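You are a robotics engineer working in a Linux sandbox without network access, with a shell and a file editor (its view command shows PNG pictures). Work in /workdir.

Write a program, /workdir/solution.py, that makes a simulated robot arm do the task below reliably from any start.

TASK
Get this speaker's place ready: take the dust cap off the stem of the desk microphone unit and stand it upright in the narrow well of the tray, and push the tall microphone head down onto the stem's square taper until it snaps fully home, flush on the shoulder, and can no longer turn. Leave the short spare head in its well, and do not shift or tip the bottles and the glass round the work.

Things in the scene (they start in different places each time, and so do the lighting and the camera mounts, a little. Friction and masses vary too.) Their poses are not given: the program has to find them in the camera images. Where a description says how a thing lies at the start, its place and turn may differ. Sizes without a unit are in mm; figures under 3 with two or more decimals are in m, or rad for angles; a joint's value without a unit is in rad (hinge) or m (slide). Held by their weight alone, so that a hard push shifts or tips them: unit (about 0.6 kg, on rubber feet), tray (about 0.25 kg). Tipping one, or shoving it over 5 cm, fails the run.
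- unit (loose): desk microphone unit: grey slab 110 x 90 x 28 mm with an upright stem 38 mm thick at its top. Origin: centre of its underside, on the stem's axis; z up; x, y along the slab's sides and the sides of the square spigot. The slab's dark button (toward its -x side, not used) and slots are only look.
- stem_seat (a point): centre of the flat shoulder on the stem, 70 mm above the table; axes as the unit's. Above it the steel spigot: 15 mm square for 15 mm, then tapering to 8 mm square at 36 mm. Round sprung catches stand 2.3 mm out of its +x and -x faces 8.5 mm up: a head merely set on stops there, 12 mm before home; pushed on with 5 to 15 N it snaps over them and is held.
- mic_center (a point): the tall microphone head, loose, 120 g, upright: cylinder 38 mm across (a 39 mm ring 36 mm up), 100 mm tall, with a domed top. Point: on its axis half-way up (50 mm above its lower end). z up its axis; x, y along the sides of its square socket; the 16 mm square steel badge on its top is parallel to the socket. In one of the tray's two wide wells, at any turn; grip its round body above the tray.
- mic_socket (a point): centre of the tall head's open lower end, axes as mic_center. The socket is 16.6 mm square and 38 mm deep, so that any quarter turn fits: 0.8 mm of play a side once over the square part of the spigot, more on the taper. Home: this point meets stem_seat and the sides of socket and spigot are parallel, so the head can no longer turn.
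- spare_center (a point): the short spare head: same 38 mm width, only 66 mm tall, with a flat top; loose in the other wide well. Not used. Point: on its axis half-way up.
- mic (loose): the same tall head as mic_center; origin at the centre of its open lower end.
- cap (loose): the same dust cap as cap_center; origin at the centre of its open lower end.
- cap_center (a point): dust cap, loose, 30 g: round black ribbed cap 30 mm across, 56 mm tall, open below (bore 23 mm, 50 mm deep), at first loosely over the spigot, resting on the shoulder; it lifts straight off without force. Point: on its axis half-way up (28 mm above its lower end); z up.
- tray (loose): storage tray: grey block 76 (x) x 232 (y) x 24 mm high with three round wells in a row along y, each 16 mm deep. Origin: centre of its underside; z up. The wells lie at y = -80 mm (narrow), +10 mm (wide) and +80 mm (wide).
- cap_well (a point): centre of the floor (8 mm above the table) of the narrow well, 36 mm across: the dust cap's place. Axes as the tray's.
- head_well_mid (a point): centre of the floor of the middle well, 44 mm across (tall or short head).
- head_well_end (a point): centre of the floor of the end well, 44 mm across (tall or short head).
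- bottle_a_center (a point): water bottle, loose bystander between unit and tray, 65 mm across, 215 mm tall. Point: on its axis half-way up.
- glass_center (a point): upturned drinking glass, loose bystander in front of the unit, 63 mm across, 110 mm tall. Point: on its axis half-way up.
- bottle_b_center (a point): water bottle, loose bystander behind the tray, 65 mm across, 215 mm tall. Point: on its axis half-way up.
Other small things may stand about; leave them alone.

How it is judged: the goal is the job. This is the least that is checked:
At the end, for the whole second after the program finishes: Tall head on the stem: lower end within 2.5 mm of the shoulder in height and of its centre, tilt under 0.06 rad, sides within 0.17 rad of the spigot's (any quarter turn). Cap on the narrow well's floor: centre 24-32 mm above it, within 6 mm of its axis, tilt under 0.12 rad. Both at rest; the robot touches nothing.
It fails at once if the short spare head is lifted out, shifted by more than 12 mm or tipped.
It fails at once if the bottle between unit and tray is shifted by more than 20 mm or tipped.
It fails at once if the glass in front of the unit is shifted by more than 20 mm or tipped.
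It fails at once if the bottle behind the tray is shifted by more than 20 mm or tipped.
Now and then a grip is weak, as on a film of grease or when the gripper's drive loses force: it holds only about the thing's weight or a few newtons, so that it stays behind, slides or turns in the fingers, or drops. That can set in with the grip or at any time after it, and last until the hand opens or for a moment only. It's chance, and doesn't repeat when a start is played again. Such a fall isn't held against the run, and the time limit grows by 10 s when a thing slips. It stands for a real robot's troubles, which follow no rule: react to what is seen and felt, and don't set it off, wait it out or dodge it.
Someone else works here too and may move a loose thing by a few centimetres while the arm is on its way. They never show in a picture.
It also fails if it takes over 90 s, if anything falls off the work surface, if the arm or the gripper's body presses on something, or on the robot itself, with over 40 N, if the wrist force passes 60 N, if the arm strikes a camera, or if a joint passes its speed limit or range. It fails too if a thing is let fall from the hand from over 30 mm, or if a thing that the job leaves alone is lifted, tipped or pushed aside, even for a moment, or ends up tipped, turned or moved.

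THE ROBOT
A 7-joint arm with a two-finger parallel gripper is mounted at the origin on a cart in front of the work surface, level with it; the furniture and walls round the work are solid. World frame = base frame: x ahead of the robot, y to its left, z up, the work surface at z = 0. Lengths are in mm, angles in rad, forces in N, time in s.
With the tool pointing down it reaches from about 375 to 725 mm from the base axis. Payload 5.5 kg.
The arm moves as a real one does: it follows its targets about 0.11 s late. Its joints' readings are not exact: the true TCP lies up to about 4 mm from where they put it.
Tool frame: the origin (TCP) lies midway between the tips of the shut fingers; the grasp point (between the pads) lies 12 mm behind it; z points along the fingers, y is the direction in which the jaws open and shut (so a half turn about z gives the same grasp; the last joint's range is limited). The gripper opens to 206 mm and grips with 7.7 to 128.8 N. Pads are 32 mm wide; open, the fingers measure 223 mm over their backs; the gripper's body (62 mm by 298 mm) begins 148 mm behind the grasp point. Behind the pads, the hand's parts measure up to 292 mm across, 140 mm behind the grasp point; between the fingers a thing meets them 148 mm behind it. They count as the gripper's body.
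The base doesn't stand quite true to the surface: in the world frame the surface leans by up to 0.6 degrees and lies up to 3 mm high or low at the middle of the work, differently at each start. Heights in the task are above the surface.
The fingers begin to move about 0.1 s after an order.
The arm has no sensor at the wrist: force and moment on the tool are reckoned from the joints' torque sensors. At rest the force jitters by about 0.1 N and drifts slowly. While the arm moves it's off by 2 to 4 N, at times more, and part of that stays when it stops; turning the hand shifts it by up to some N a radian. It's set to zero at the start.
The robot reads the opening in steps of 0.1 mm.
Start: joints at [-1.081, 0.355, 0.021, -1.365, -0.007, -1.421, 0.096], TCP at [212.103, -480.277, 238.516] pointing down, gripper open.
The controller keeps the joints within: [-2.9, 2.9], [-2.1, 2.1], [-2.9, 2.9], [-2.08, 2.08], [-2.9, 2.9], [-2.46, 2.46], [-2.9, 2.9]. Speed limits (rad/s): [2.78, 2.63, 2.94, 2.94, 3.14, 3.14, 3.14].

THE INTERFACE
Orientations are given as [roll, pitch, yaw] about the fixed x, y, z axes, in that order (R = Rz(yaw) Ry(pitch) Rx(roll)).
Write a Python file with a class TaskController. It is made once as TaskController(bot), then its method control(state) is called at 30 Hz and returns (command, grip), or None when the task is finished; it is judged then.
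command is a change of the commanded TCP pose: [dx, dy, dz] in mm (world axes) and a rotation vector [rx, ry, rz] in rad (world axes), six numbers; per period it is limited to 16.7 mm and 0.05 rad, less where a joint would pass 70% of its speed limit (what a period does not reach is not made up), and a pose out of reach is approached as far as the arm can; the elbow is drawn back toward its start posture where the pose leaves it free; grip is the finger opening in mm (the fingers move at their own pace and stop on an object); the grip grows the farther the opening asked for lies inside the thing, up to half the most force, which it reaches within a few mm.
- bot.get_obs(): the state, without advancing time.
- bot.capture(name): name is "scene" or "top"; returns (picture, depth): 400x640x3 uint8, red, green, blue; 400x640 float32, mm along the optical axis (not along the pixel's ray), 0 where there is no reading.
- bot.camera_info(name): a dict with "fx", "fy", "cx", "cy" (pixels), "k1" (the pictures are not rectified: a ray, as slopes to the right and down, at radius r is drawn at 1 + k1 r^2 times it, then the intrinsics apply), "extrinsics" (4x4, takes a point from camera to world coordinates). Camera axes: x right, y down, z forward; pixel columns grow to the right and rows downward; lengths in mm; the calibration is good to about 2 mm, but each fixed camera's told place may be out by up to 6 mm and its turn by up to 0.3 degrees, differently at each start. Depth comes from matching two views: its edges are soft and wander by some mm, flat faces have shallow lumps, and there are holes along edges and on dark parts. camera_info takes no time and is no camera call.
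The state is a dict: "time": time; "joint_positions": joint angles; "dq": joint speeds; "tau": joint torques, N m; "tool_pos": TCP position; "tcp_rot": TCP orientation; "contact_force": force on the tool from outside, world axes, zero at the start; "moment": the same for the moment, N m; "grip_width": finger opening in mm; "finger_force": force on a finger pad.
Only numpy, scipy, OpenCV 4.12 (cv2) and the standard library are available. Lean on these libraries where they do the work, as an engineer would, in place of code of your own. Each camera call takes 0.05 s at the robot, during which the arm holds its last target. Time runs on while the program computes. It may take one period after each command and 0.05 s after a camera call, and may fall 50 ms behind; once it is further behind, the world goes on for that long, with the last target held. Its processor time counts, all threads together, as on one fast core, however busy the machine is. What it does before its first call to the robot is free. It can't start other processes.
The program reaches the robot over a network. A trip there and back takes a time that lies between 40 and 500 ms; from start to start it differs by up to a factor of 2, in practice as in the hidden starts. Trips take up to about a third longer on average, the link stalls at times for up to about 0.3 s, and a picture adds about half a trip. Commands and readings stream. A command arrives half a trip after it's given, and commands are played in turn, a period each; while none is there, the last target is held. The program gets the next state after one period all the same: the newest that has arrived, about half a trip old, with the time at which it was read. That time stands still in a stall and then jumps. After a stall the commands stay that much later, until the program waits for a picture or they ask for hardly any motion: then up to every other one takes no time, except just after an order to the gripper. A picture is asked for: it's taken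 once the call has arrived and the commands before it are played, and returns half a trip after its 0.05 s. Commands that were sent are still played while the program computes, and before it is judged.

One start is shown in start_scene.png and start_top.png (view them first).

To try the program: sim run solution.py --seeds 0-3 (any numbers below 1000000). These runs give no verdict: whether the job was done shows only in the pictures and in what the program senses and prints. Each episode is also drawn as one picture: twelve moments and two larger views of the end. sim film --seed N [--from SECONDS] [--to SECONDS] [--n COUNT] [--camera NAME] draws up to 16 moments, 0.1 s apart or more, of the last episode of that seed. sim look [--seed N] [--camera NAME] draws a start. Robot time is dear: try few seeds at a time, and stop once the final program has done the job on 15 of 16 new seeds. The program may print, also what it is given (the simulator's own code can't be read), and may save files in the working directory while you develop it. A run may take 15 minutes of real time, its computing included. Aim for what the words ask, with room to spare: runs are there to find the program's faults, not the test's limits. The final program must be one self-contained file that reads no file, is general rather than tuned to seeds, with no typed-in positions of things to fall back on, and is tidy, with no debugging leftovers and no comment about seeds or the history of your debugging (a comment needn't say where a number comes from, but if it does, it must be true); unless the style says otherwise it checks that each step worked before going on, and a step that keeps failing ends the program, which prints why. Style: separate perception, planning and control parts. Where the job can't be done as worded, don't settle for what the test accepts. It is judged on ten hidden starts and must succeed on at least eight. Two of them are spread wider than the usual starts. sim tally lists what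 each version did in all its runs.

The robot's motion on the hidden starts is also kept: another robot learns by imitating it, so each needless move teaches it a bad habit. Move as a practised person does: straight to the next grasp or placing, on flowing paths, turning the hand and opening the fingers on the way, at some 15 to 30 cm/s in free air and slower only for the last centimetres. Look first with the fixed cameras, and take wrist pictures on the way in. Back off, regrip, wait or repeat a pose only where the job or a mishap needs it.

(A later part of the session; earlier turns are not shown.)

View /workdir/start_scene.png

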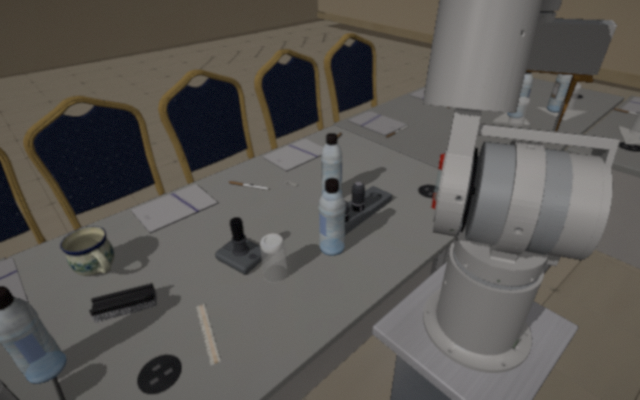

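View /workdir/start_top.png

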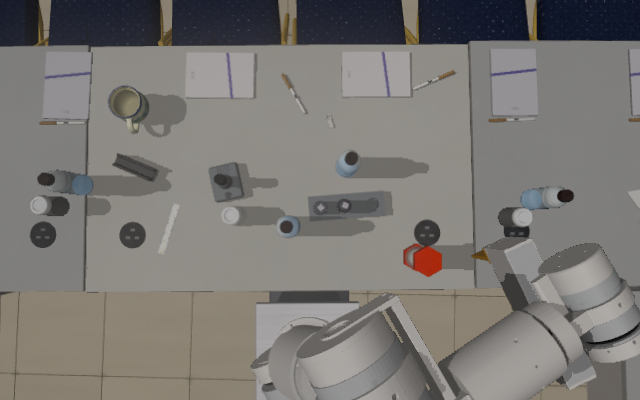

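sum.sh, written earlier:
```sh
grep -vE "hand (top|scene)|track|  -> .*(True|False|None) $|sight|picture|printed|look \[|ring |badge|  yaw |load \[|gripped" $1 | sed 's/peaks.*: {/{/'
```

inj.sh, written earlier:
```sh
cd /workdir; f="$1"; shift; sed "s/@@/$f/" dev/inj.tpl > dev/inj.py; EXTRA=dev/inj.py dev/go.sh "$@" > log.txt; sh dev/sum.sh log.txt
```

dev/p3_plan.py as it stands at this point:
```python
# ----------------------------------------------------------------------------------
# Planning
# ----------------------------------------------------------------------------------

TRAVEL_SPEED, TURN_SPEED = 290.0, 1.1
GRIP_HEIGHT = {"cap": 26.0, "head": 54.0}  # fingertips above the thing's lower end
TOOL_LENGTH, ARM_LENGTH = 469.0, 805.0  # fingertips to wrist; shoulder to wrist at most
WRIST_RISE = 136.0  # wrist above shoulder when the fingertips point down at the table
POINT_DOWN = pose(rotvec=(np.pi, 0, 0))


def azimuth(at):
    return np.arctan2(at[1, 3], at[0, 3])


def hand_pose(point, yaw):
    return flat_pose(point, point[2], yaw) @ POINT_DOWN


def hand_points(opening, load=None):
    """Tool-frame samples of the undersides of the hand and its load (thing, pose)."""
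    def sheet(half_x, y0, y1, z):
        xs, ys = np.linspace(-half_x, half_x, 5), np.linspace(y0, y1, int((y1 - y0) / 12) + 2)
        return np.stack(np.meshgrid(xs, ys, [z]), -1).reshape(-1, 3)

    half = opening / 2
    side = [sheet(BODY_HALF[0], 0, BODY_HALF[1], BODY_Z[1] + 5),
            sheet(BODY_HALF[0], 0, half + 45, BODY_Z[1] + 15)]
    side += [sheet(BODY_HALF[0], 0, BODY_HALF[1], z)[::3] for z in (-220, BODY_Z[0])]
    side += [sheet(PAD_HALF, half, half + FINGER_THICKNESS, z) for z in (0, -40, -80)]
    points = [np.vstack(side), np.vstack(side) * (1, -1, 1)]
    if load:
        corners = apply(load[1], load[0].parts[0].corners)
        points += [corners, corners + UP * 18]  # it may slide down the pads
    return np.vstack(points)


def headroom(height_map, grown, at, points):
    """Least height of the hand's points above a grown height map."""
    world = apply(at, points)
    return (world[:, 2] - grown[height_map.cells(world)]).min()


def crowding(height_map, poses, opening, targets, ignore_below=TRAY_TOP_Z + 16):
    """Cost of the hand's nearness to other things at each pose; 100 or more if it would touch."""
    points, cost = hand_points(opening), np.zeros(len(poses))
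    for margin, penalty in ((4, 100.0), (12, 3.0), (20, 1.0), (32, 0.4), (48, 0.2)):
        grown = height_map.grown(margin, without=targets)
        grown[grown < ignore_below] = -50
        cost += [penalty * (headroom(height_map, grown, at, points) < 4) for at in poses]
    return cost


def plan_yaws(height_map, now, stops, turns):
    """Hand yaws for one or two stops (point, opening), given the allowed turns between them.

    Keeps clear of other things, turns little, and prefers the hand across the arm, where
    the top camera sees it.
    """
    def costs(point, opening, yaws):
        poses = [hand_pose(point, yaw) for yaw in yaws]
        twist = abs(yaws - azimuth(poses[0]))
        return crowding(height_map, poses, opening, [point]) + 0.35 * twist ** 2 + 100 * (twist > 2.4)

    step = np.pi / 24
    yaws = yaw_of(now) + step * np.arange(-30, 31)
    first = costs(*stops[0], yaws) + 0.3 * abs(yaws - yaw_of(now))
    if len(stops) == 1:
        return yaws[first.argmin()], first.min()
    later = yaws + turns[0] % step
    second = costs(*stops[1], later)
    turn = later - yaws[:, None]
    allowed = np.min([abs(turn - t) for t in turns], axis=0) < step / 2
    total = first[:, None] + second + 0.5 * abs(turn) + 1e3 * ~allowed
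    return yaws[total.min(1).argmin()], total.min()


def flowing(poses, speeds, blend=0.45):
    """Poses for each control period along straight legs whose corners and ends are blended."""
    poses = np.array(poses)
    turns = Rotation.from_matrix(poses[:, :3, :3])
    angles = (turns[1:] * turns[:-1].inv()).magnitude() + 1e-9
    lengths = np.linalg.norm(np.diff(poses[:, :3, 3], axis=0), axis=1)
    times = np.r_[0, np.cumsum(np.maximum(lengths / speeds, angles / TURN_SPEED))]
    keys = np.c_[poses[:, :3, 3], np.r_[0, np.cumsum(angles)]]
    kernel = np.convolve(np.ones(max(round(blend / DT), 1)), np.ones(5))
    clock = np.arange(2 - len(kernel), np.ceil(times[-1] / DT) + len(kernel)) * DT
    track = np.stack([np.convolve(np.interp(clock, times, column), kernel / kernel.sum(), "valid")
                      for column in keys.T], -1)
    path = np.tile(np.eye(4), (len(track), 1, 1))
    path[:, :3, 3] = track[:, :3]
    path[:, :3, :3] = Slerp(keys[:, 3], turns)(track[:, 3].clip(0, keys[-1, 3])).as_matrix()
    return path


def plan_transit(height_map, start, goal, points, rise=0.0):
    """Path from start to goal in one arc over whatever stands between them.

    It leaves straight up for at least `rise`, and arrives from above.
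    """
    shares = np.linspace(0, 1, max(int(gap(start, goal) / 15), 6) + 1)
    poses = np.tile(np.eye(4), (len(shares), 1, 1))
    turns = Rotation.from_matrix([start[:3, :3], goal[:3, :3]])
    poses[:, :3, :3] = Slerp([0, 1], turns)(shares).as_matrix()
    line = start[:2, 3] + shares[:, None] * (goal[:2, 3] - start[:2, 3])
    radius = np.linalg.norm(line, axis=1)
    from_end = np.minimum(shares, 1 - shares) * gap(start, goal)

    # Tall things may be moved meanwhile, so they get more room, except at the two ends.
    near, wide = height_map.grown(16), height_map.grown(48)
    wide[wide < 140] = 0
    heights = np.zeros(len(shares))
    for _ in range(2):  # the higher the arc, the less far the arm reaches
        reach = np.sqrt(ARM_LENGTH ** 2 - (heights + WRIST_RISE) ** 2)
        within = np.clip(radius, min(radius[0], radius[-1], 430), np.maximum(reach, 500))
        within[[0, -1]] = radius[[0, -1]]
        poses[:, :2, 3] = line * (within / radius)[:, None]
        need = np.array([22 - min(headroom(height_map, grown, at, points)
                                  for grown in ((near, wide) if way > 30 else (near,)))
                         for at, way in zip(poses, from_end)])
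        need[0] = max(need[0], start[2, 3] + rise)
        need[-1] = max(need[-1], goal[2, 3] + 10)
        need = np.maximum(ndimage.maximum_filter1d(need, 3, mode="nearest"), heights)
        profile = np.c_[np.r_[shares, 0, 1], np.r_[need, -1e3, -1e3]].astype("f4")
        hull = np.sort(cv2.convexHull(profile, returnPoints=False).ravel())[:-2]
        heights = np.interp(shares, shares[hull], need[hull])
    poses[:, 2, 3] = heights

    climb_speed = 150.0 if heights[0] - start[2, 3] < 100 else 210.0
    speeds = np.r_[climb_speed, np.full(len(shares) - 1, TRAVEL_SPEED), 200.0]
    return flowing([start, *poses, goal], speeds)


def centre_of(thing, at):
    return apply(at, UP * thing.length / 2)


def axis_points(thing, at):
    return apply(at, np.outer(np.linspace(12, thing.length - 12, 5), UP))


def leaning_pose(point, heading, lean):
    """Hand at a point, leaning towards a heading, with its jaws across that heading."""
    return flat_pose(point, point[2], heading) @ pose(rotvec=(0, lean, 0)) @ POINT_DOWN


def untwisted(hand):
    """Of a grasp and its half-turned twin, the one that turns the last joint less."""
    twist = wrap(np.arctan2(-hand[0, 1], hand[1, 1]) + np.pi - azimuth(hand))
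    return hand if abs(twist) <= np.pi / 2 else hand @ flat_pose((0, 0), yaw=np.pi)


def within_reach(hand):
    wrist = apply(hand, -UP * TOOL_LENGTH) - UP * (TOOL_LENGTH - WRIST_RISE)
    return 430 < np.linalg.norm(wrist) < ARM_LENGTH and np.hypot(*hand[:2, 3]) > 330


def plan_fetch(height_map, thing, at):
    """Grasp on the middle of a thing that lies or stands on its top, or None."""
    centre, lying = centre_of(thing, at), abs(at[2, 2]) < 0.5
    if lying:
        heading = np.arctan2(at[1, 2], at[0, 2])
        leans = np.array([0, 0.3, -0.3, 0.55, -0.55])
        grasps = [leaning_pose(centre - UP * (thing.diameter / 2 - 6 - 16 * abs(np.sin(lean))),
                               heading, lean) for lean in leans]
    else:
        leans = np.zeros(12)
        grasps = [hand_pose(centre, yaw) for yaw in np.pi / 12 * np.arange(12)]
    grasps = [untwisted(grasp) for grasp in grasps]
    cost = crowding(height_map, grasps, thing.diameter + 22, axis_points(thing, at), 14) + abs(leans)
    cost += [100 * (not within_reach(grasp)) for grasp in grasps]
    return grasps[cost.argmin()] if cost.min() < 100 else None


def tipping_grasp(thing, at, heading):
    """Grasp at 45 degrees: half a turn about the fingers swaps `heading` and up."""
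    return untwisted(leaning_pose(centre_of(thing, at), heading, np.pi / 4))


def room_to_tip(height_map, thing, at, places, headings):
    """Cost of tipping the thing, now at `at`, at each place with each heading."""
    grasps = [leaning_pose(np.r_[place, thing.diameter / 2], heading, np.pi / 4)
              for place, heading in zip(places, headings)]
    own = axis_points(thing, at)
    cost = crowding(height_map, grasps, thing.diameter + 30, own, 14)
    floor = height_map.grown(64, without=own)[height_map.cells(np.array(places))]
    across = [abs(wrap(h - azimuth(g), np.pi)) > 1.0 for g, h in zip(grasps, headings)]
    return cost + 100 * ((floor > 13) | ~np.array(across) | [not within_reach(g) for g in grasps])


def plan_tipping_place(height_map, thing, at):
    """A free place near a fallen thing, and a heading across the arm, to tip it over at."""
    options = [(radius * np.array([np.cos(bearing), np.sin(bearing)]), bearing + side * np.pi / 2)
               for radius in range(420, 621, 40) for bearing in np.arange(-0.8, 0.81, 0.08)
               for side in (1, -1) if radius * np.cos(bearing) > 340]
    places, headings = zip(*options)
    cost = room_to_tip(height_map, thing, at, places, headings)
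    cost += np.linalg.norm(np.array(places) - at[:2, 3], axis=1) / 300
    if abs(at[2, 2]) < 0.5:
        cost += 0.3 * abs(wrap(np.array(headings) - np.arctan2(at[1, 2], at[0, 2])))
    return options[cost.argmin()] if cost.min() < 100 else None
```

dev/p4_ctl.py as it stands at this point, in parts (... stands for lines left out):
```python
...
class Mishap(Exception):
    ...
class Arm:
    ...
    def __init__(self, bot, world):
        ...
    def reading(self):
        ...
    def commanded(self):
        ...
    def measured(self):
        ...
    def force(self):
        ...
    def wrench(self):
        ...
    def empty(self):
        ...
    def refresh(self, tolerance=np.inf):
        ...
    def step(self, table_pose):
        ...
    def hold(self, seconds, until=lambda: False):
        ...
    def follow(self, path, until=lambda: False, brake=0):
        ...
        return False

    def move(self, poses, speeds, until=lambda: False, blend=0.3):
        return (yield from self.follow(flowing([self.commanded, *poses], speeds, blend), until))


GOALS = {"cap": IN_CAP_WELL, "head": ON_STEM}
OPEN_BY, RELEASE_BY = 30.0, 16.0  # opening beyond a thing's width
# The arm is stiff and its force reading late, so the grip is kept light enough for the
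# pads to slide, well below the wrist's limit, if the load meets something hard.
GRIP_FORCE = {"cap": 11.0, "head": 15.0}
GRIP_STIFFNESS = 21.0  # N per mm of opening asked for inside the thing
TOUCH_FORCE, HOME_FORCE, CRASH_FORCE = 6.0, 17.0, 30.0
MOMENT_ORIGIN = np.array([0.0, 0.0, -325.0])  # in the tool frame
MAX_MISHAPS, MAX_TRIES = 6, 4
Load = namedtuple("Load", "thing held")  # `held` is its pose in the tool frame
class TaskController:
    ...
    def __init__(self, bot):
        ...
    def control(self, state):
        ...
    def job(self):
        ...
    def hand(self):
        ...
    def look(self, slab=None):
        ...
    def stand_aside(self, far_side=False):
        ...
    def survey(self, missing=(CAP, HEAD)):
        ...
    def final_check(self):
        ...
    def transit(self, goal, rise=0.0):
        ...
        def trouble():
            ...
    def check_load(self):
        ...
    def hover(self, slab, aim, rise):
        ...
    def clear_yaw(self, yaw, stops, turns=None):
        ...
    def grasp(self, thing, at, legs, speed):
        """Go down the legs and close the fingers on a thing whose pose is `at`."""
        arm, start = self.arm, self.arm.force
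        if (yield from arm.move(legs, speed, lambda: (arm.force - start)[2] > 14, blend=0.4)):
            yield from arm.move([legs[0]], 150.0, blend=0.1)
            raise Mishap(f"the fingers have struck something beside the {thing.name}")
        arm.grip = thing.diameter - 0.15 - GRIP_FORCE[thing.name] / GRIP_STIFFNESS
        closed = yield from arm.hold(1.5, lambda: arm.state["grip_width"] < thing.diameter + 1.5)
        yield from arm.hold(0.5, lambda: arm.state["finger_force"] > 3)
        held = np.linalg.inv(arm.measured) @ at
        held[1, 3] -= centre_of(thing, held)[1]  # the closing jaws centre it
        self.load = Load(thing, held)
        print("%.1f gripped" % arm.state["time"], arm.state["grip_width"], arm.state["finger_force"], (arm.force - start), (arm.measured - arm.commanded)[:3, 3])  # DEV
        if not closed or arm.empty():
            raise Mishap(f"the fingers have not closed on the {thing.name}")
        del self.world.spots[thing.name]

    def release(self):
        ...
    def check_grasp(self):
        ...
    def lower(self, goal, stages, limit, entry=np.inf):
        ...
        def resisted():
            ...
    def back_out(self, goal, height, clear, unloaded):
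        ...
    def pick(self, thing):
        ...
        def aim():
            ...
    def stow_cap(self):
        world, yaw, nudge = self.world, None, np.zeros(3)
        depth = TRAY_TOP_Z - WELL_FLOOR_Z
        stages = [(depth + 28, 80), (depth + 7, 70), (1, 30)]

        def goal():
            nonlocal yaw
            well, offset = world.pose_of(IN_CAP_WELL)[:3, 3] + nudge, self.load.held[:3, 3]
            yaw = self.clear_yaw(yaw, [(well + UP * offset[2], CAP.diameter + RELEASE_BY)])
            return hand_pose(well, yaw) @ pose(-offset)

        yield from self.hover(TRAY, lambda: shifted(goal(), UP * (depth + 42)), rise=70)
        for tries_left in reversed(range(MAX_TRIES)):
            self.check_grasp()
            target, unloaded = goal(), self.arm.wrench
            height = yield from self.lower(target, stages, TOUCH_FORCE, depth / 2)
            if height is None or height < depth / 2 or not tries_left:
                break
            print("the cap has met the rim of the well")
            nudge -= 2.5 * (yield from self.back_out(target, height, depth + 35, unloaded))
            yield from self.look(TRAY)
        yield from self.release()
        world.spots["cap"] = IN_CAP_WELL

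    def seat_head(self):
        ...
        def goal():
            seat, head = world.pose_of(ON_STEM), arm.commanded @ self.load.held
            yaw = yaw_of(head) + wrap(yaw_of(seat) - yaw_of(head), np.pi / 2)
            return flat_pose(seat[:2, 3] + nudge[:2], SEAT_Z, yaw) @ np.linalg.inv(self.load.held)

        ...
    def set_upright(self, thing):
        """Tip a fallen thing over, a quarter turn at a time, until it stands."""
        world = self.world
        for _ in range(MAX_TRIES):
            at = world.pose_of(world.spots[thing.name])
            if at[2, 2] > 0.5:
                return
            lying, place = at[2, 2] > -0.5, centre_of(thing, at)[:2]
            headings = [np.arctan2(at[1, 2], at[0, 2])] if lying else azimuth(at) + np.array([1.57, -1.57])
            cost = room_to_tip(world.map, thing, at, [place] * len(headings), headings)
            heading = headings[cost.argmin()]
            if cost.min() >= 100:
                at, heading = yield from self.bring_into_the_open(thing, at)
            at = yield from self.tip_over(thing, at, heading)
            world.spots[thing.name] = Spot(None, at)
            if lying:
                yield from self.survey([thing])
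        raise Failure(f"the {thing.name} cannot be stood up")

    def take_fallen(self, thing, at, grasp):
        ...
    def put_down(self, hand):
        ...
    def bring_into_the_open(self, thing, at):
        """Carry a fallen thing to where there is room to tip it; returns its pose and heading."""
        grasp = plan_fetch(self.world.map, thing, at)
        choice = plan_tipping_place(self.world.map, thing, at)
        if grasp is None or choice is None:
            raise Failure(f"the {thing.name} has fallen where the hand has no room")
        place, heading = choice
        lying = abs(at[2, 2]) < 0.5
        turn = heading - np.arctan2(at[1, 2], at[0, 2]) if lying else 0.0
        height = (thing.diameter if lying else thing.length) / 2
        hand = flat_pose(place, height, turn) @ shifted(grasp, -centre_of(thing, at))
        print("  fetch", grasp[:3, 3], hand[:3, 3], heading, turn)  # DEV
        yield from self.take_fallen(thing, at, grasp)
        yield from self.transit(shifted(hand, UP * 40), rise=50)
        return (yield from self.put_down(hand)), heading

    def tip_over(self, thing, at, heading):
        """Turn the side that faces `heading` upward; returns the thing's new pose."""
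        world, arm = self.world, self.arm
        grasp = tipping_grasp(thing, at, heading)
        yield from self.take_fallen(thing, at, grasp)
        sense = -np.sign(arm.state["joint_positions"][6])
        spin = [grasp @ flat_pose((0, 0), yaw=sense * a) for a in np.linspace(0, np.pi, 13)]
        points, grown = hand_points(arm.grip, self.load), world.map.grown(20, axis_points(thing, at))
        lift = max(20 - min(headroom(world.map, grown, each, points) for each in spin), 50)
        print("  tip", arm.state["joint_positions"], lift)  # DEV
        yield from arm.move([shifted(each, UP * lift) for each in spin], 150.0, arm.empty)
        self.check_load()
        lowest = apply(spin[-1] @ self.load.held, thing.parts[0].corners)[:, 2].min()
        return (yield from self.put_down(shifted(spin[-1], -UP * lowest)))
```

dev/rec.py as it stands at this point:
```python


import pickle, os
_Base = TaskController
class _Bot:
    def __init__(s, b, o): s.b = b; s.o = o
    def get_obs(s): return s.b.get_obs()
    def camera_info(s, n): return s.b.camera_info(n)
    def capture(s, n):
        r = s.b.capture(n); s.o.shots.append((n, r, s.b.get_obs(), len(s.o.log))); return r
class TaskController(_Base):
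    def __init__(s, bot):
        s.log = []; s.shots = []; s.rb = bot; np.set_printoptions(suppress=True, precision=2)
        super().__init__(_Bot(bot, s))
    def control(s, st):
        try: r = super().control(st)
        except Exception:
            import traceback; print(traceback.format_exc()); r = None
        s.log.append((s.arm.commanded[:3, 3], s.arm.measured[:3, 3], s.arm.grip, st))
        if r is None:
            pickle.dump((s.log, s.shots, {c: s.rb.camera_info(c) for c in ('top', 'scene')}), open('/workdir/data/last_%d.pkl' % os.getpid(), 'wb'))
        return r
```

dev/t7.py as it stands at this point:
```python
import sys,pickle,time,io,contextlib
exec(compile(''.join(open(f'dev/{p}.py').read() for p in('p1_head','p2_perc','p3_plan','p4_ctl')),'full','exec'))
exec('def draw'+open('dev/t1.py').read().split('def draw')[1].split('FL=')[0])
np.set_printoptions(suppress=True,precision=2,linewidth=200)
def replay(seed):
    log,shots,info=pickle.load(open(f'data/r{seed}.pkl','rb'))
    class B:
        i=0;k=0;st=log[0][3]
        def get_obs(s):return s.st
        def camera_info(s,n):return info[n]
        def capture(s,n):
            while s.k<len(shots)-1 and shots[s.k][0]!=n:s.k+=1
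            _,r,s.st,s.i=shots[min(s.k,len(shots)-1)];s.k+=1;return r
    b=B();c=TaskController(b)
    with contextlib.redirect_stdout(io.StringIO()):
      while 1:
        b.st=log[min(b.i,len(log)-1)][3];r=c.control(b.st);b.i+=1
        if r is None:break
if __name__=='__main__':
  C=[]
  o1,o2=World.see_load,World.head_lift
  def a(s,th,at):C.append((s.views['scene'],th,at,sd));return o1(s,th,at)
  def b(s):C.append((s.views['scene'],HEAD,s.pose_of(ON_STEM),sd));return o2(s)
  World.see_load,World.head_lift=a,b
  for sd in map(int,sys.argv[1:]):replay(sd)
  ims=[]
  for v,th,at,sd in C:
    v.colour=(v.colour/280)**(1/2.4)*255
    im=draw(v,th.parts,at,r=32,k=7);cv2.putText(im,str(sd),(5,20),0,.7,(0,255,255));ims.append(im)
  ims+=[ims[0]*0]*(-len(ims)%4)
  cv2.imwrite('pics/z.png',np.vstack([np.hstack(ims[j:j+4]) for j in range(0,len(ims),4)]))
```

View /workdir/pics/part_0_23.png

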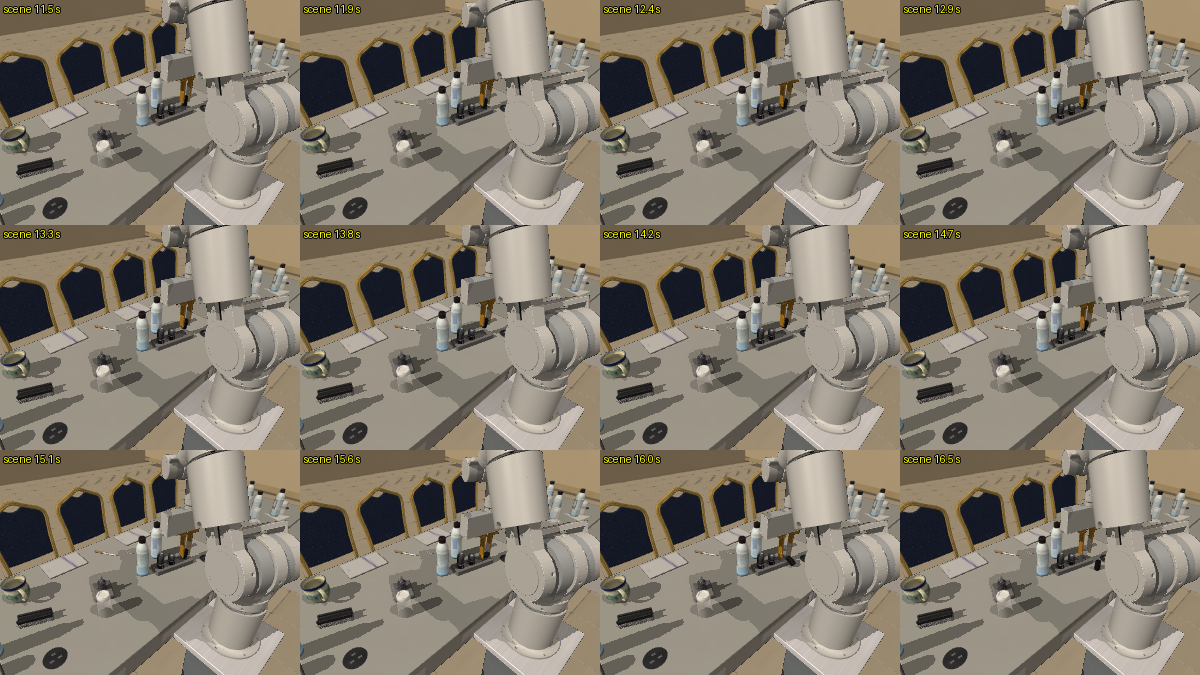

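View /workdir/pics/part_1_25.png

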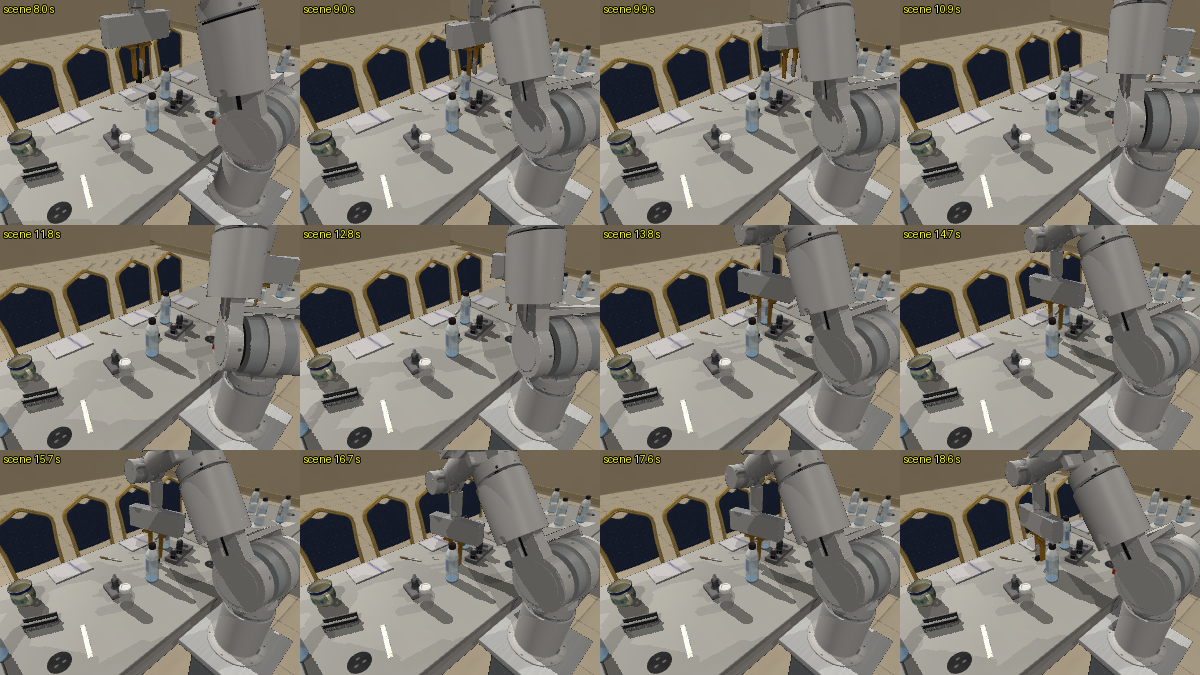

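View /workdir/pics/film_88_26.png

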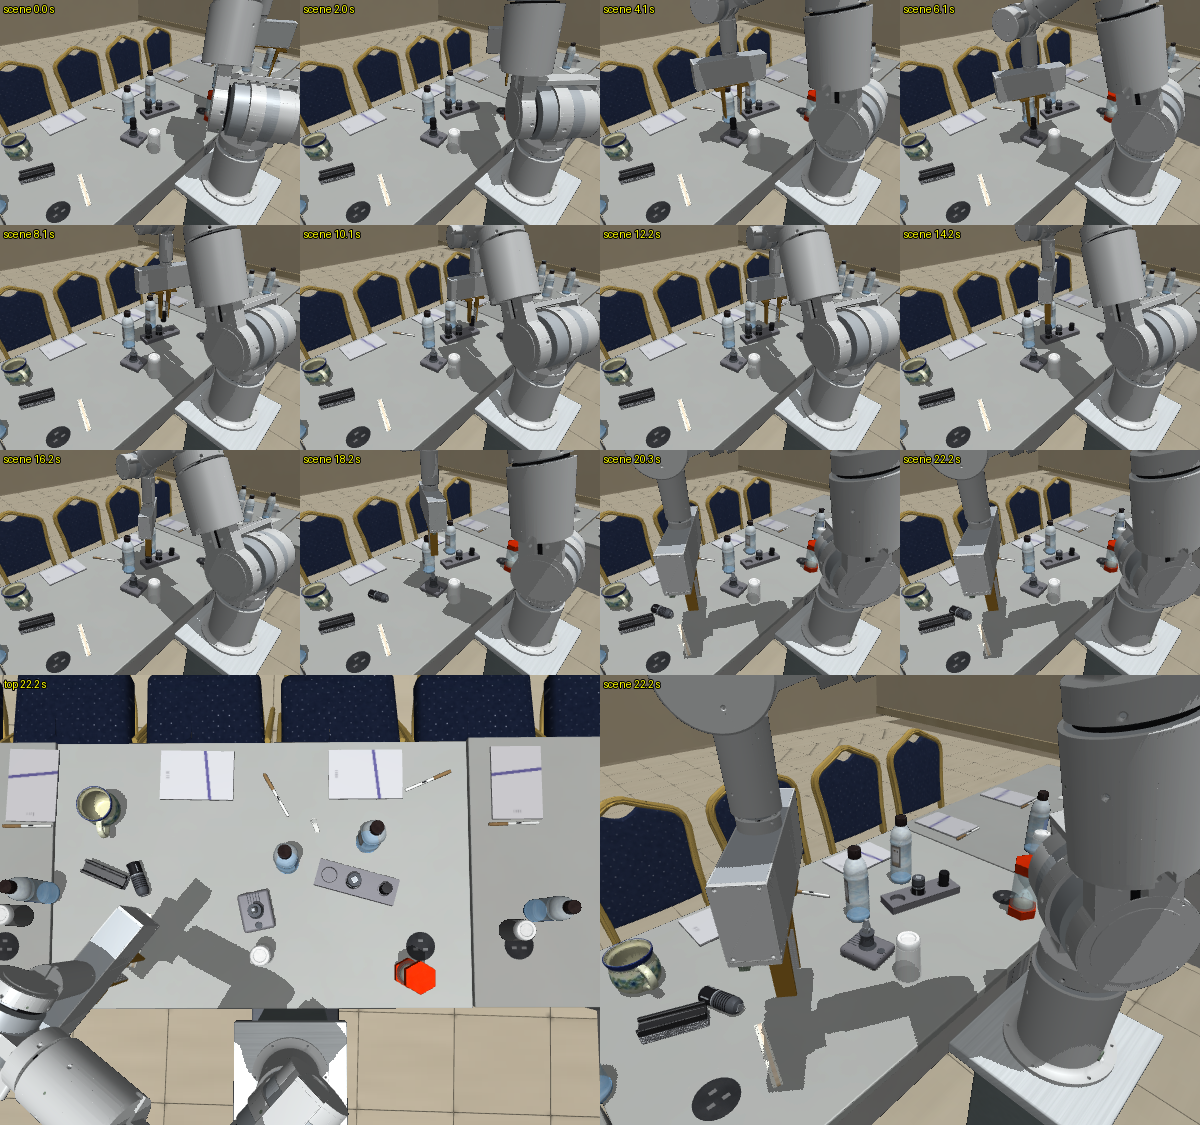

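```bash
cd /workdir; sim film --seed 23 --from 21.5 --to 24.5 --n 6 --camera top; python3 - <<'E'
def rep(a,b):
    global s
    assert a in s,a
    s=s.replace(a,b)
s=open('dev/p3_plan.py').read()
a=s.index('def plan_fetch');b=s.index('def tipping_grasp')
s=s[:a]+'''def plan_fetch(height_map, thing, at):
    """Grasp from above on a thing that lies or stands on its top, or None."""
    centre = centre_of(thing, at)
    if abs(at[2, 2]) < 0.5:
        options = [(abs(lean) + 3 * abs(along), leaning_pose(
            centre + at[:3, 2] * along * thing.length
            - UP * (thing.diameter / 2 - 6 - PAD_HALF * abs(np.sin(lean))), heading_of(at), lean))
            for lean in (0, 0.3, -0.3, 0.55, -0.55) for along in (0, 0.2, -0.2)]
    else:
        options = [(0, hand_pose(centre, yaw)) for yaw in np.pi / 12 * np.arange(12)]
    grasps = [untwisted(grasp) for _, grasp in options]
    cost = crowding(height_map, grasps, thing.diameter + FALLEN_OPEN_BY, axis_points(thing, at), 14)
    cost += [awkward + 100 * (not within_reach(grasp)) for awkward, grasp in options]
    return grasps[cost.argmin()] if cost.min() < 100 else None


'''+s[b:]
rep("def axis_points","def heading_of(at):\n    \"\"\"Direction in which a lying thing's top points.\"\"\"\n    return np.arctan2(at[1, 2], at[0, 2])\n\n\ndef axis_points")
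a=s.index('def plan_tipping_place')
s=s[:a]+'''def plan_carry(height_map, thing, at, grasp):
    """Hand pose that puts a fallen thing where it can be tipped, and the heading; or None."""
    lying, centre = abs(at[2, 2]) < 0.5, centre_of(thing, at)
    places, headings = zip(*[
        (radius * np.array([np.cos(bearing), np.sin(bearing)]), bearing + side * np.pi / 2)
        for radius in range(420, 621, 40) for bearing in np.arange(-0.8, 0.81, 0.08)
        for side in (1, -1) if radius * np.cos(bearing) > 340])
    turns = wrap(np.array(headings) - heading_of(at)) * lying
    height = (thing.diameter if lying else thing.length) / 2
    hands = [flat_pose(place, height, turn) @ shifted(grasp, -centre)
             for place, turn in zip(places, turns)]
    twists = np.array([twist_of(grasp) + turn + azimuth(grasp) - azimuth(hand)
                       for hand, turn in zip(hands, turns)])
    cost = (room_to_tip(height_map, thing, at, places, headings)
            + crowding(height_map, hands, thing.diameter + RELEASE_BY, axis_points(thing, at), 14)
            + np.linalg.norm(places - centre[:2], axis=1) / 300 + 0.3 * abs(turns)
            + 100 * (abs(twists) > 2.4))
    return (hands[cost.argmin()], headings[cost.argmin()]) if cost.min() < 100 else None


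'''
rep('''def untwisted(hand):
    """Of a grasp and its half-turned twin, the one that turns the last joint less."""
    twist = wrap(np.arctan2(-hand[0, 1], hand[1, 1]) + np.pi - azimuth(hand))
    return hand if abs(twist) <= np.pi / 2 else''','''def twist_of(hand):
    """Roughly how far a pose turns the last joint from the middle of its range."""
    return wrap(np.arctan2(hand[0, 1], -hand[1, 1]) - azimuth(hand))


def untwisted(hand):
    """Of a grasp and its half-turned twin, the one that turns the last joint less."""
    return hand if abs(twist_of(hand)) <= np.pi / 2 else''')
rep("thing.diameter + 30, own, 14","thing.diameter + FALLEN_OPEN_BY, own, 14")
rep("TOOL_LENGTH, ARM","OPEN_BY, FALLEN_OPEN_BY, RELEASE_BY = 30.0, 18.0, 16.0  # opening beyond a thing's width\nTOOL_LENGTH, ARM")
open('dev/p3_plan.py','w').write(s)
s=open('dev/p4_ctl.py').read()
rep("OPEN_BY, RELEASE_BY = 30.0, 16.0  # opening beyond a thing's width\n","")
rep("thing.diameter + 22","thing.diameter + FALLEN_OPEN_BY")
rep("[np.arctan2(at[1, 2], at[0, 2])] if lying else azimuth(at) + np.array([1.57, -1.57])","[heading_of(at)] if lying else azimuth(at) + np.pi * np.array([0.5, -0.5])")
a=s.index("        choice = plan_tipping_place");b=s.index('        print("  fetch"')
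s=s[:a]+'''        carry = grasp is not None and plan_carry(self.world.map, thing, at, grasp)
        if not carry:
            raise Failure(f"the {thing.name} has fallen where the hand has no room")
        hand, heading = carry
'''+s[b:]
rep("hand[:3, 3], heading, turn)","hand[:3, 3], heading)")
rep("stages = [(depth + 28, 80), (depth + 7, 70), (1, 30)]","stages = [(depth + 26, 80), (depth + 1, 60), (depth - 4, 7), (1, 35)]  # creeps past the rim")
open('dev/p4_ctl.py','w').write(s)
s=open('dev/rec.py').read()
s=s.replace("if r is None:\n","if r is None or (len(s.log) % 150 == 0 and 'FAULTS' in globals()):\n")
open('dev/rec.py','w').write(s)
E
sed -i 's/|gripped//' dev/sum.sh; cp $(ls -t pics/part* | head -1) pics/z.png
```

View /workdir/pics/z.png

View /workdir/pics/film_85_23.png

```text
picture: /workdir/pics/part_2_23.png
```

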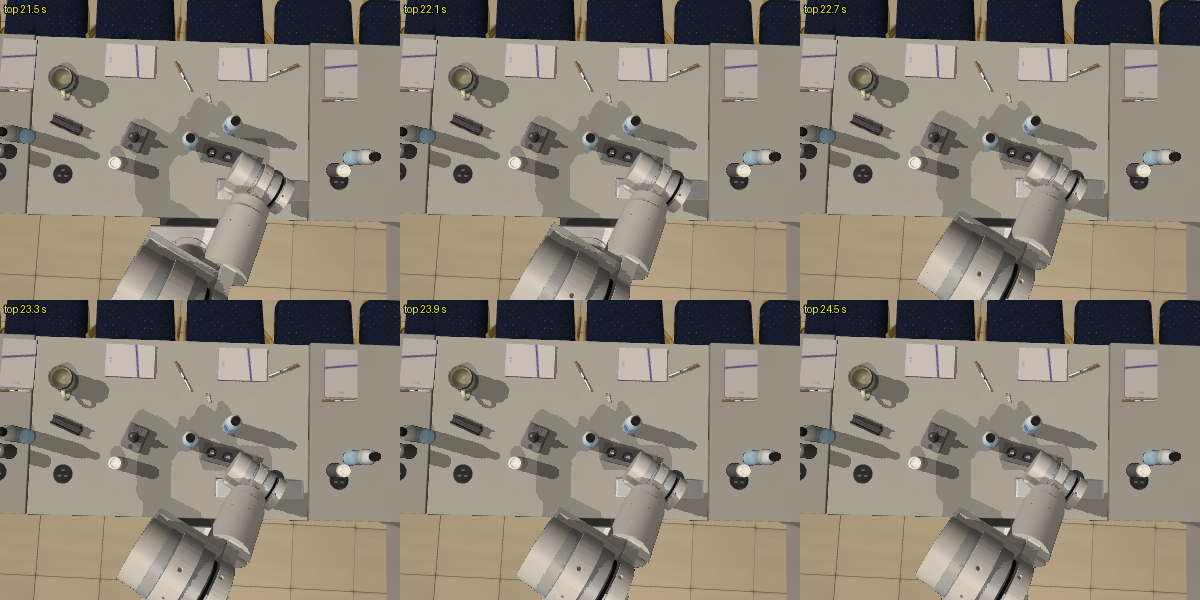

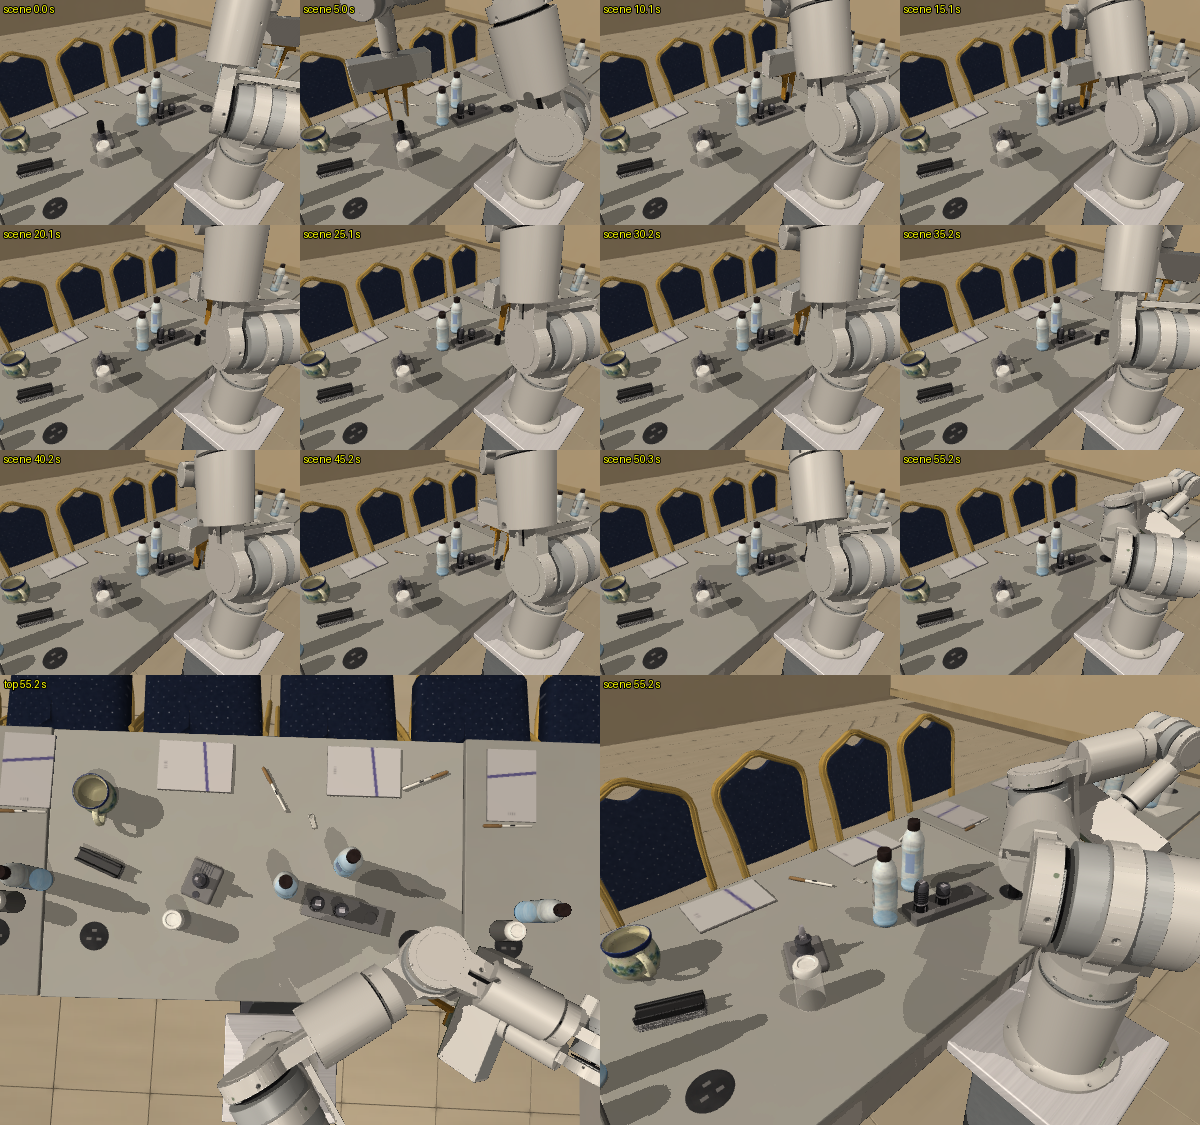

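```bash
cd /workdir; cat > dev/ik.py <<'E'
exec(open('dev/t7.py').read().split("if __name__")[0])
OFF=np.array([[0,0,333],[0,99.8,0],[0,0,458.3],[0,-82.7,0],[0,0,365.5],[0,-63.8,0],[0,0,469.2]])/1e3;SG=(1,1,1,-1,1,-1,1)
Q0=np.array([-1.081,.355,.021,-1.365,-.007,-1.421,.096]);VM=np.array([2.78,2.63,2.94,2.94,3.14,3.14,3.14]);LIM=np.array([2.9,2.1,2.9,2.08,2.9,2.46,2.9])
def fk(q):
    r=np.eye(3);x=np.zeros(3);A=[];X=[]
    for j in range(7):
        ax=SG[j]*np.eye(3)[2 if j%2==0 else 1];A.append(r@ax);X.append(x);r=r@Rotation.from_rotvec(q[j]*ax).as_matrix();x=x+r@OFF[j]
    A=np.array(A);X=np.array(X);return x,r@np.diag([-1,-1,1.]),np.r_[np.cross(A,x-X).T,A.T],X
def run(q,path):
    pk=0;ez=1e3;lim=0
    for T in path:
        q1=q.copy()
        for it in range(2):
            x,r,J,X=fk(q);e=np.r_[T[:3,3]/1e3-x,Rotation.from_matrix(T[:3,:3]@r.T).as_rotvec()];Ji=np.linalg.pinv(J)
            q=q+Ji@e+(np.eye(7)-Ji@J)@(Q0-q)*.25*DT*(it==0)
        pk=max(pk,(abs(q-q1)*30/VM).max());ez=min(ez,X[3,2]*1e3);lim=max(lim,(abs(q)/LIM).max())
    return q,pk,ez,lim
if __name__=='__main__':
  x,r,_,_=fk(Q0);print(x*1e3)
  hm=HeightMap();S=pose(x*1e3);S[:3,:3]=r
  for r_,b,side in [(r_,b,s) for r_ in(420,500,600) for b in(-.7,0,.7) for s in(1,-1)]:
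    p=np.array([r_*np.cos(b),r_*np.sin(b),15]);A=hand_pose(p+UP*70,b+side*1.5);q,*_=run(Q0,flowing([S,hand_pose(p+UP*200,b),A],250.))
    G=untwisted(leaning_pose(p,b+side*np.pi/2,np.pi/4));B=G@pose(-UP*70)
    A=untwisted(A) if 0 else A
    q,pk,ez,lim=run(q,plan_transit(hm,A,B,hand_points(50)));q,*_=run(q,flowing([B,G],70.));q7=q.copy()
    sp=[G]+[shifted(G@flat_pose((0,0),yaw=-np.sign(q[6])*a),UP*80) for a in np.linspace(0,np.pi,13)]
    q2,pk2,ez2,lim2=run(q,flowing(sp,150.));q3,pk3,ez3,lim3=run(q2,plan_transit(hm,sp[-1],hand_pose(np.array([500*np.cos(b+.6),500*np.sin(b+.6),200]),b+.6),hand_points(50)))
    print(r_,b,side,within_reach(G),'in %.2f ez%.0f lim%.2f'%(pk,ez,lim),q7,'spin %.2f %.2f q7 %.2f'%(pk2,lim2,q2[6]),'out %.2f %.2f'%(pk3,lim3),q3[6].round(2))
E
python3 dev/ik.py
```

```text
[ 212.09 -480.66  238.59]
420 -0.7 1 True in 0.54 ez686 lim0.98 [-0.23  0.74  0.37 -1.95 -0.78 -1.29 -0.21] spin 0.32 0.94 q7 2.47 out 0.47 0.92 0.15
420 -0.7 -1 True in 0.85 ez687 lim1.07 [-1.64  0.73  0.5  -1.79  0.39 -1.12 -2.31] spin 0.32 0.86 q7 0.65 out 0.17 0.79 0.21
420 0 1 True in 0.57 ez685 lim1.02 [ 0.25  0.74  0.66 -2.03 -0.87 -1.42 -0.08] spin 0.32 0.97 q7 2.67 out 0.48 0.97 0.23
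420 0 -1 True in 0.51 ez685 lim0.98 [-0.8   0.74  0.29 -1.73  0.5  -1.18  0.73] spin 0.32 0.90 q7 -2.04 out 0.95 1.03 0.51
420 0.7 1 True in 0.63 ez671 lim1.06 [ 0.78  0.78  0.92 -2.08 -0.92 -1.55  0.02] spin 0.32 1.03 q7 -2.93 out 0.36 1.69 -4.9
420 0.7 -1 True in 0.46 ez688 lim1.04 [-0.31  0.73  0.6  -1.83  0.34 -1.1   0.89] spin 0.32 0.95 q7 -1.78 out 0.75 1.05 -0.39
500 -0.7 1 True in 0.44 ez655 lim0.88 [-0.29  0.83  0.34 -1.73 -0.83 -1.36 -0.35] spin 0.32 0.83 q7 2.33 out 0.44 0.87 0.15
500 -0.7 -1 True in 0.74 ez660 lim1.01 [-1.63  0.81  0.64 -1.63  0.29 -1.16 -2.11] spin 0.32 0.78 q7 0.81 out 0.17 0.79 0.21
500 0 1 True in 0.45 ez655 lim0.93 [ 0.23  0.83  0.61 -1.81 -0.93 -1.48 -0.24] spin 0.32 0.87 q7 2.52 out 0.45 0.92 0.22
500 0 -1 True in 0.42 ez656 lim0.86 [-0.73  0.83  0.32 -1.52  0.48 -1.25  0.86] spin 0.32 0.82 q7 -1.87 out 0.90 0.99 0.42
500 0.7 1 True in 0.47 ez641 lim0.97 [ 0.77  0.86  0.85 -1.86 -1.01 -1.61 -0.15] spin 0.32 0.91 q7 2.64 out 0.47 0.96 0.29
500 0.7 -1 True in 0.42 ez659 lim0.92 [-0.19  0.81  0.58 -1.6   0.33 -1.17  0.99] spin 0.32 0.86 q7 -1.64 out 0.64 1.01 -0.2
600 -0.7 1 True in 0.35 ez601 lim0.74 [-0.33  0.97  0.32 -1.4  -0.88 -1.47 -0.54] spin 0.32 0.76 q7 2.19 out 0.40 0.82 0.14
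600 -0.7 -1 True in 0.62 ez606 lim0.91 [-1.59  0.96  0.8  -1.36  0.13 -1.26 -1.9 ] spin 0.33 0.65 q7 1.02 out 0.18 0.79 0.21
600 0 1 True in 0.37 ez603 lim0.78 [ 0.23  0.96  0.55 -1.47 -1.   -1.57 -0.45] spin 0.33 0.80 q7 2.32 out 0.42 0.86 0.21
600 0 -1 True in 0.39 ez604 lim0.69 [-0.65  0.96  0.38 -1.21  0.42 -1.35  1.03] spin 0.32 0.67 q7 -1.72 out 0.75 0.94 0.36
600 0.7 1 True in 0.44 ez593 lim0.83 [ 0.81  0.98  0.75 -1.52 -1.1  -1.68 -0.38] spin 0.33 0.84 q7 2.44 out 0.44 0.90 0.27
600 0.7 -1 True in 0.34 ez608 lim0.75 [-0.07  0.95  0.59 -1.28  0.27 -1.3   1.13] spin 0.32 0.71 q7 -1.56 out 0.77 0.96 0.47
```

```bash
cd /workdir; python3 - <<'E'
def rep(a,b):
    global s
    assert a in s,a
    s=s.replace(a,b)
s=open('dev/p3_plan.py').read()
a=s.index('def twist_of');b=s.index('def untwisted');tw=s[a:b];s=s[:a]+s[b:]
rep("def hand_pose(",tw+'''def twist_cost(twist):
    """Favours the hand lying across the arm, where the top camera sees it."""
    return 0.35 * twist ** 2 + 100 * (abs(twist) > 2.4)


def hand_pose(''')
rep('''    Keeps clear of other things, turns little, and prefers the hand across the arm, where
    the top camera sees it.
''','''    Keeps clear of other things and turns little.  Returns the first yaw and the cost.
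''')
rep('''        twist = abs(yaws - azimuth(poses[0]))
        return crowding(height_map, poses, opening, [point]) + 0.35 * twist ** 2 + 100 * (twist > 2.4)

    step = np.pi / 24
    yaws = yaw_of(now) + step * np.arange(-30, 31)
    first = costs(*stops[0], yaws) + 0.3 * abs(yaws - yaw_of(now))''','''        return crowding(height_map, poses, opening, [point]) + twist_cost(yaws - azimuth(poses[0]))

    step, present = np.pi / 24, azimuth(now) + twist_of(now)
    yaws = present + step * np.arange(-30, 31)
    first = costs(*stops[0], yaws) + 0.3 * abs(yaws - present)''')
rep('''def flowing(''','''def plan_seating(hand, held, seat):
    """Hand pose that has the held head home on the seat, at the handiest quarter turn."""
    yaw = yaw_of(hand @ held)
    turns = wrap(yaw_of(seat) - yaw, np.pi / 2) + np.pi / 2 * np.arange(-1, 2)
    twists = twist_of(hand) + azimuth(hand) - azimuth(seat) + turns
    turn = turns[np.argmin(0.5 * abs(turns) + twist_cost(twists))]
    return flat_pose(seat[:2, 3], seat[2, 3], yaw + turn) @ np.linalg.inv(held)


def flowing(''')
rep("    times = np.r_[0, np.cumsum(np.maximum(lengths / speeds, angles / TURN_SPEED))]","    tilts = np.linalg.norm(np.diff(poses[:, :3, 2], axis=0), axis=1)\n    durations = np.max([lengths / speeds, angles / TURN_SPEED, tilts / TILT_SPEED], axis=0)\n    times = np.r_[0, np.cumsum(durations)]")
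rep("TRAVEL_SPEED, TURN_SPEED = 290.0, 1.1","TRAVEL_SPEED, TURN_SPEED, TILT_SPEED = 290.0, 1.1, 0.35")
rep('''    turns = Rotation.from_matrix([start[:3, :3], goal[:3, :3]])
    poses[:, :3, :3] = Slerp([0, 1], turns)(shares).as_matrix()
''','''    # The hand turns the way that keeps the last joint in its range.
    yaw = azimuth(goal) + twist_of(goal) - azimuth(start) - twist_of(start)
    turns = Rotation.from_rotvec(np.outer(shares, UP * yaw)) * Rotation.from_matrix(start[:3, :3])
    tilt = (Rotation.from_matrix(goal[:3, :3]) * turns[-1].inv()).as_rotvec()
    poses[:, :3, :3] = (Rotation.from_rotvec(np.outer(shares, tilt)) * turns).as_matrix()
''')
rep("return untwisted(leaning_pose(centre_of(thing, at), heading, np.pi / 4))","return leaning_pose(centre_of(thing, at), heading, np.pi / 4)")
rep('''    across = [abs(wrap(h - azimuth(g), np.pi)) > 1.0 for g, h in zip(grasps, headings)]
    return cost + 100 * ((floor > 13) | ~np.array(across) | [not within_reach(g) for g in grasps])''','''    handy = [abs(abs(twist_of(g)) - np.pi / 2) < 0.25 and 470 < np.hypot(*g[:2, 3]) < 630
             and abs(azimuth(g)) < 0.65 for g in grasps]
    return cost + 100 * ((floor > 13) | ~np.array(handy))''')
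rep("for radius in range(420, 621, 40) for bearing in np.arange(-0.8, 0.81, 0.08)\n        for side in (1, -1) if radius * np.cos(bearing) > 340])","for radius in range(480, 621, 28) for bearing in np.linspace(-0.6, 0.6, 21)\n        for side in (1, -1)])")
open('dev/p3_plan.py','w').write(s)
s=open('dev/p4_ctl.py').read()
rep('''            seat, head = world.pose_of(ON_STEM), arm.commanded @ self.load.held
            yaw = yaw_of(head) + wrap(yaw_of(seat) - yaw_of(head), np.pi / 2)
            return flat_pose(seat[:2, 3] + nudge[:2], SEAT_Z, yaw) @ np.linalg.inv(self.load.held)
''','''            seat = shifted(world.pose_of(ON_STEM), nudge)
            return plan_seating(arm.commanded, self.load.held, seat)
''')
rep('-np.sign(arm.state["joint_positions"][6])','np.sign(twist_of(grasp))')
rep('''        yield from arm.hold(0.5, lambda: arm.state["finger_force"] > 3)
''','''        for _ in range(3):  # ribs and facets can leave it a little thinner than its size
            yield from arm.hold(0.5, lambda: arm.state["finger_force"] > 3)
            if not arm.empty():
                break
            arm.grip -= 0.6
''')
open('dev/p4_ctl.py','w').write(s)
E
bash dev/inj.sh "{'cap':('off',3.5,-2.5),'head':('off',-4,6.5)}" 23; bash dev/inj.sh "{'cap':('open',1.5,1.8,2)}" 25; bash dev/inj.sh "{'head':('open',0.9,1.2,2)}" 27;  bash dev/inj.sh "{'head':('open',4.2,19,0.68)}" 24
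```

```text
seed 23: ran (30.47 s, 0.24 s of it while the program computed)
  {'wrist_N': 30.81, 'joint_speed': 0.45}
    6.4 gripped 29.853 8.467607547005429 [-0.13 -0.54 -0.42] [-0.45 -0.74  0.18]
      load slide 2.0
    12.1  resisted at 15.3 [-1.69 -0.43  7.03]
    the cap has met the rim of the well
      contact [26.38 -3.68  0.  ] [-3.47  1.97 15.22]
      load slide 4.0
    20.5 gripped 37.985 3.7554200179874897 [-1.35 -0.09  5.05] [-0.24  1.09 -0.8 ]
        -> [ 4.7  -2.31] -0.4 [0.93 0.85] True MOVED
      load slide -1.0
    27.6  resisted at 1.0 [-3.58  1.54 18.29]
      lift -6.0 True
    done: the cap is in its well and the head is home
seed 25: ran (30.73 s, 0.52 s of it while the program computed)
  {'wrist_N': 2.93, 'joint_speed': 0.31}
    6.2 gripped 29.639 5.404540970921516 [-0.11  0.98 -0.38] [-0.66 -0.26 -0.1 ]
    8.7 s: the cap has slipped out of the fingers
      blob [ 603. -121.] [23. 56.] 31 0.0 21.932089 102.26151
      loose cap 0.85850830078125 [ 603.43 -122.63   14.91] [-0.68  0.74 -0.  ]
      fetch [ 603.43 -122.63    5.91] [531.78 318.76   6.  ] 2.1107963267948966
    17.0 gripped 29.746 3.5700637847185135 [ 0.78 -0.47  0.04] [-0.22  0.02  0.2 ]
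    29.3 gripped 29.318 0.9916530176997185 [-0.59  0.51 -0.52] [-0.18 -0.14  0.04]
    Traceback (most recent call last):
      File "/workdir/dev/run.py", line 1532, in control
        try: r = super().control(st)
                 ~~~~~~~~~~~~~~~^^^^
      File "/workdir/dev/run.py", line 1502, in control
        r = _T.control(s, st)
      File "/workdir/dev/run.py", line 1092, in control
        return next(self.commands), self.arm.grip
               ~~~~^^^^^^^^^^^^^^^
      File "/workdir/dev/run.py", line 1109, in job
        yield from self.set_upright(thing)
      File "/workdir/dev/run.py", line 1448, in set_upright
        at = yield from self.tip_over(thing, at, heading)
             ^^^^^^^^^^^^^^^^^^^^^^^^^^^^^^^^^^^^^^^^^^^^
      File "/workdir/dev/run.py", line 1485, in tip_over
        yield from self.take_fallen(thing, at, grasp)
      File "/workdir/dev/run.py", line 1459, in take_fallen
        yield from self.grasp(thing, at, [grasp @ pose(-UP * 50), grasp], 70.0)
      File "/workdir/dev/run.py", line 1284, in grasp
        del self.world.spots[thing.name]
            ~~~~~~~~~~~~~~~~^^^^^^^^^^^^
    KeyError: 'cap'
seed 27: ran (29.45 s, 0.31 s of it while the program computed)
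  {'wrist_N': 10.42, 'joint_speed': 0.28}
        -> [-86.3   -2.34] 22.8 [1.64 1.53] False MOVED
    the unit is hidden from here
        -> [86.14  2.37] -22.8 [0.78 0.78] True MOVED
    11.6 gripped 29.746 5.337177752517164 [1.82 1.95 8.21] [-0.87  0.38 -0.22]
      load slide 1.0
    22.6 gripped 37.878 9.320939183598073 [0.15 0.13 3.2 ] [-1.8  -0.96 -0.73]
    24.6 s: the head has slipped out of the fingers
      blob [530. 629.] [39. 93.] 38 0.0 17.962133 84.463615
      loose head 5.080078887939453 [530.17 627.93  18.6 ] [ 0.93 -0.36  0.  ]
    giving up: the head has fallen where the hand has no room
seed 24: ran (35.63 s, 0.43 s of it while the program computed)
  {'wrist_N': 3.42, 'joint_speed': 0.28}
    6.0 gripped 29.746 8.595284884795547 [ 1.   -0.73 -0.37] [-0.67 -0.29  0.12]
      load slide 2.0
    15.9 gripped 37.771 3.6823165509849787 [ 0.02 -0.35  1.37] [-1.81 -0.99 -0.37]
      load slide -3.0
      lift 12.0 False
    25.4 s: the head does not seem to be home
    giving up: the head is not to be found
```

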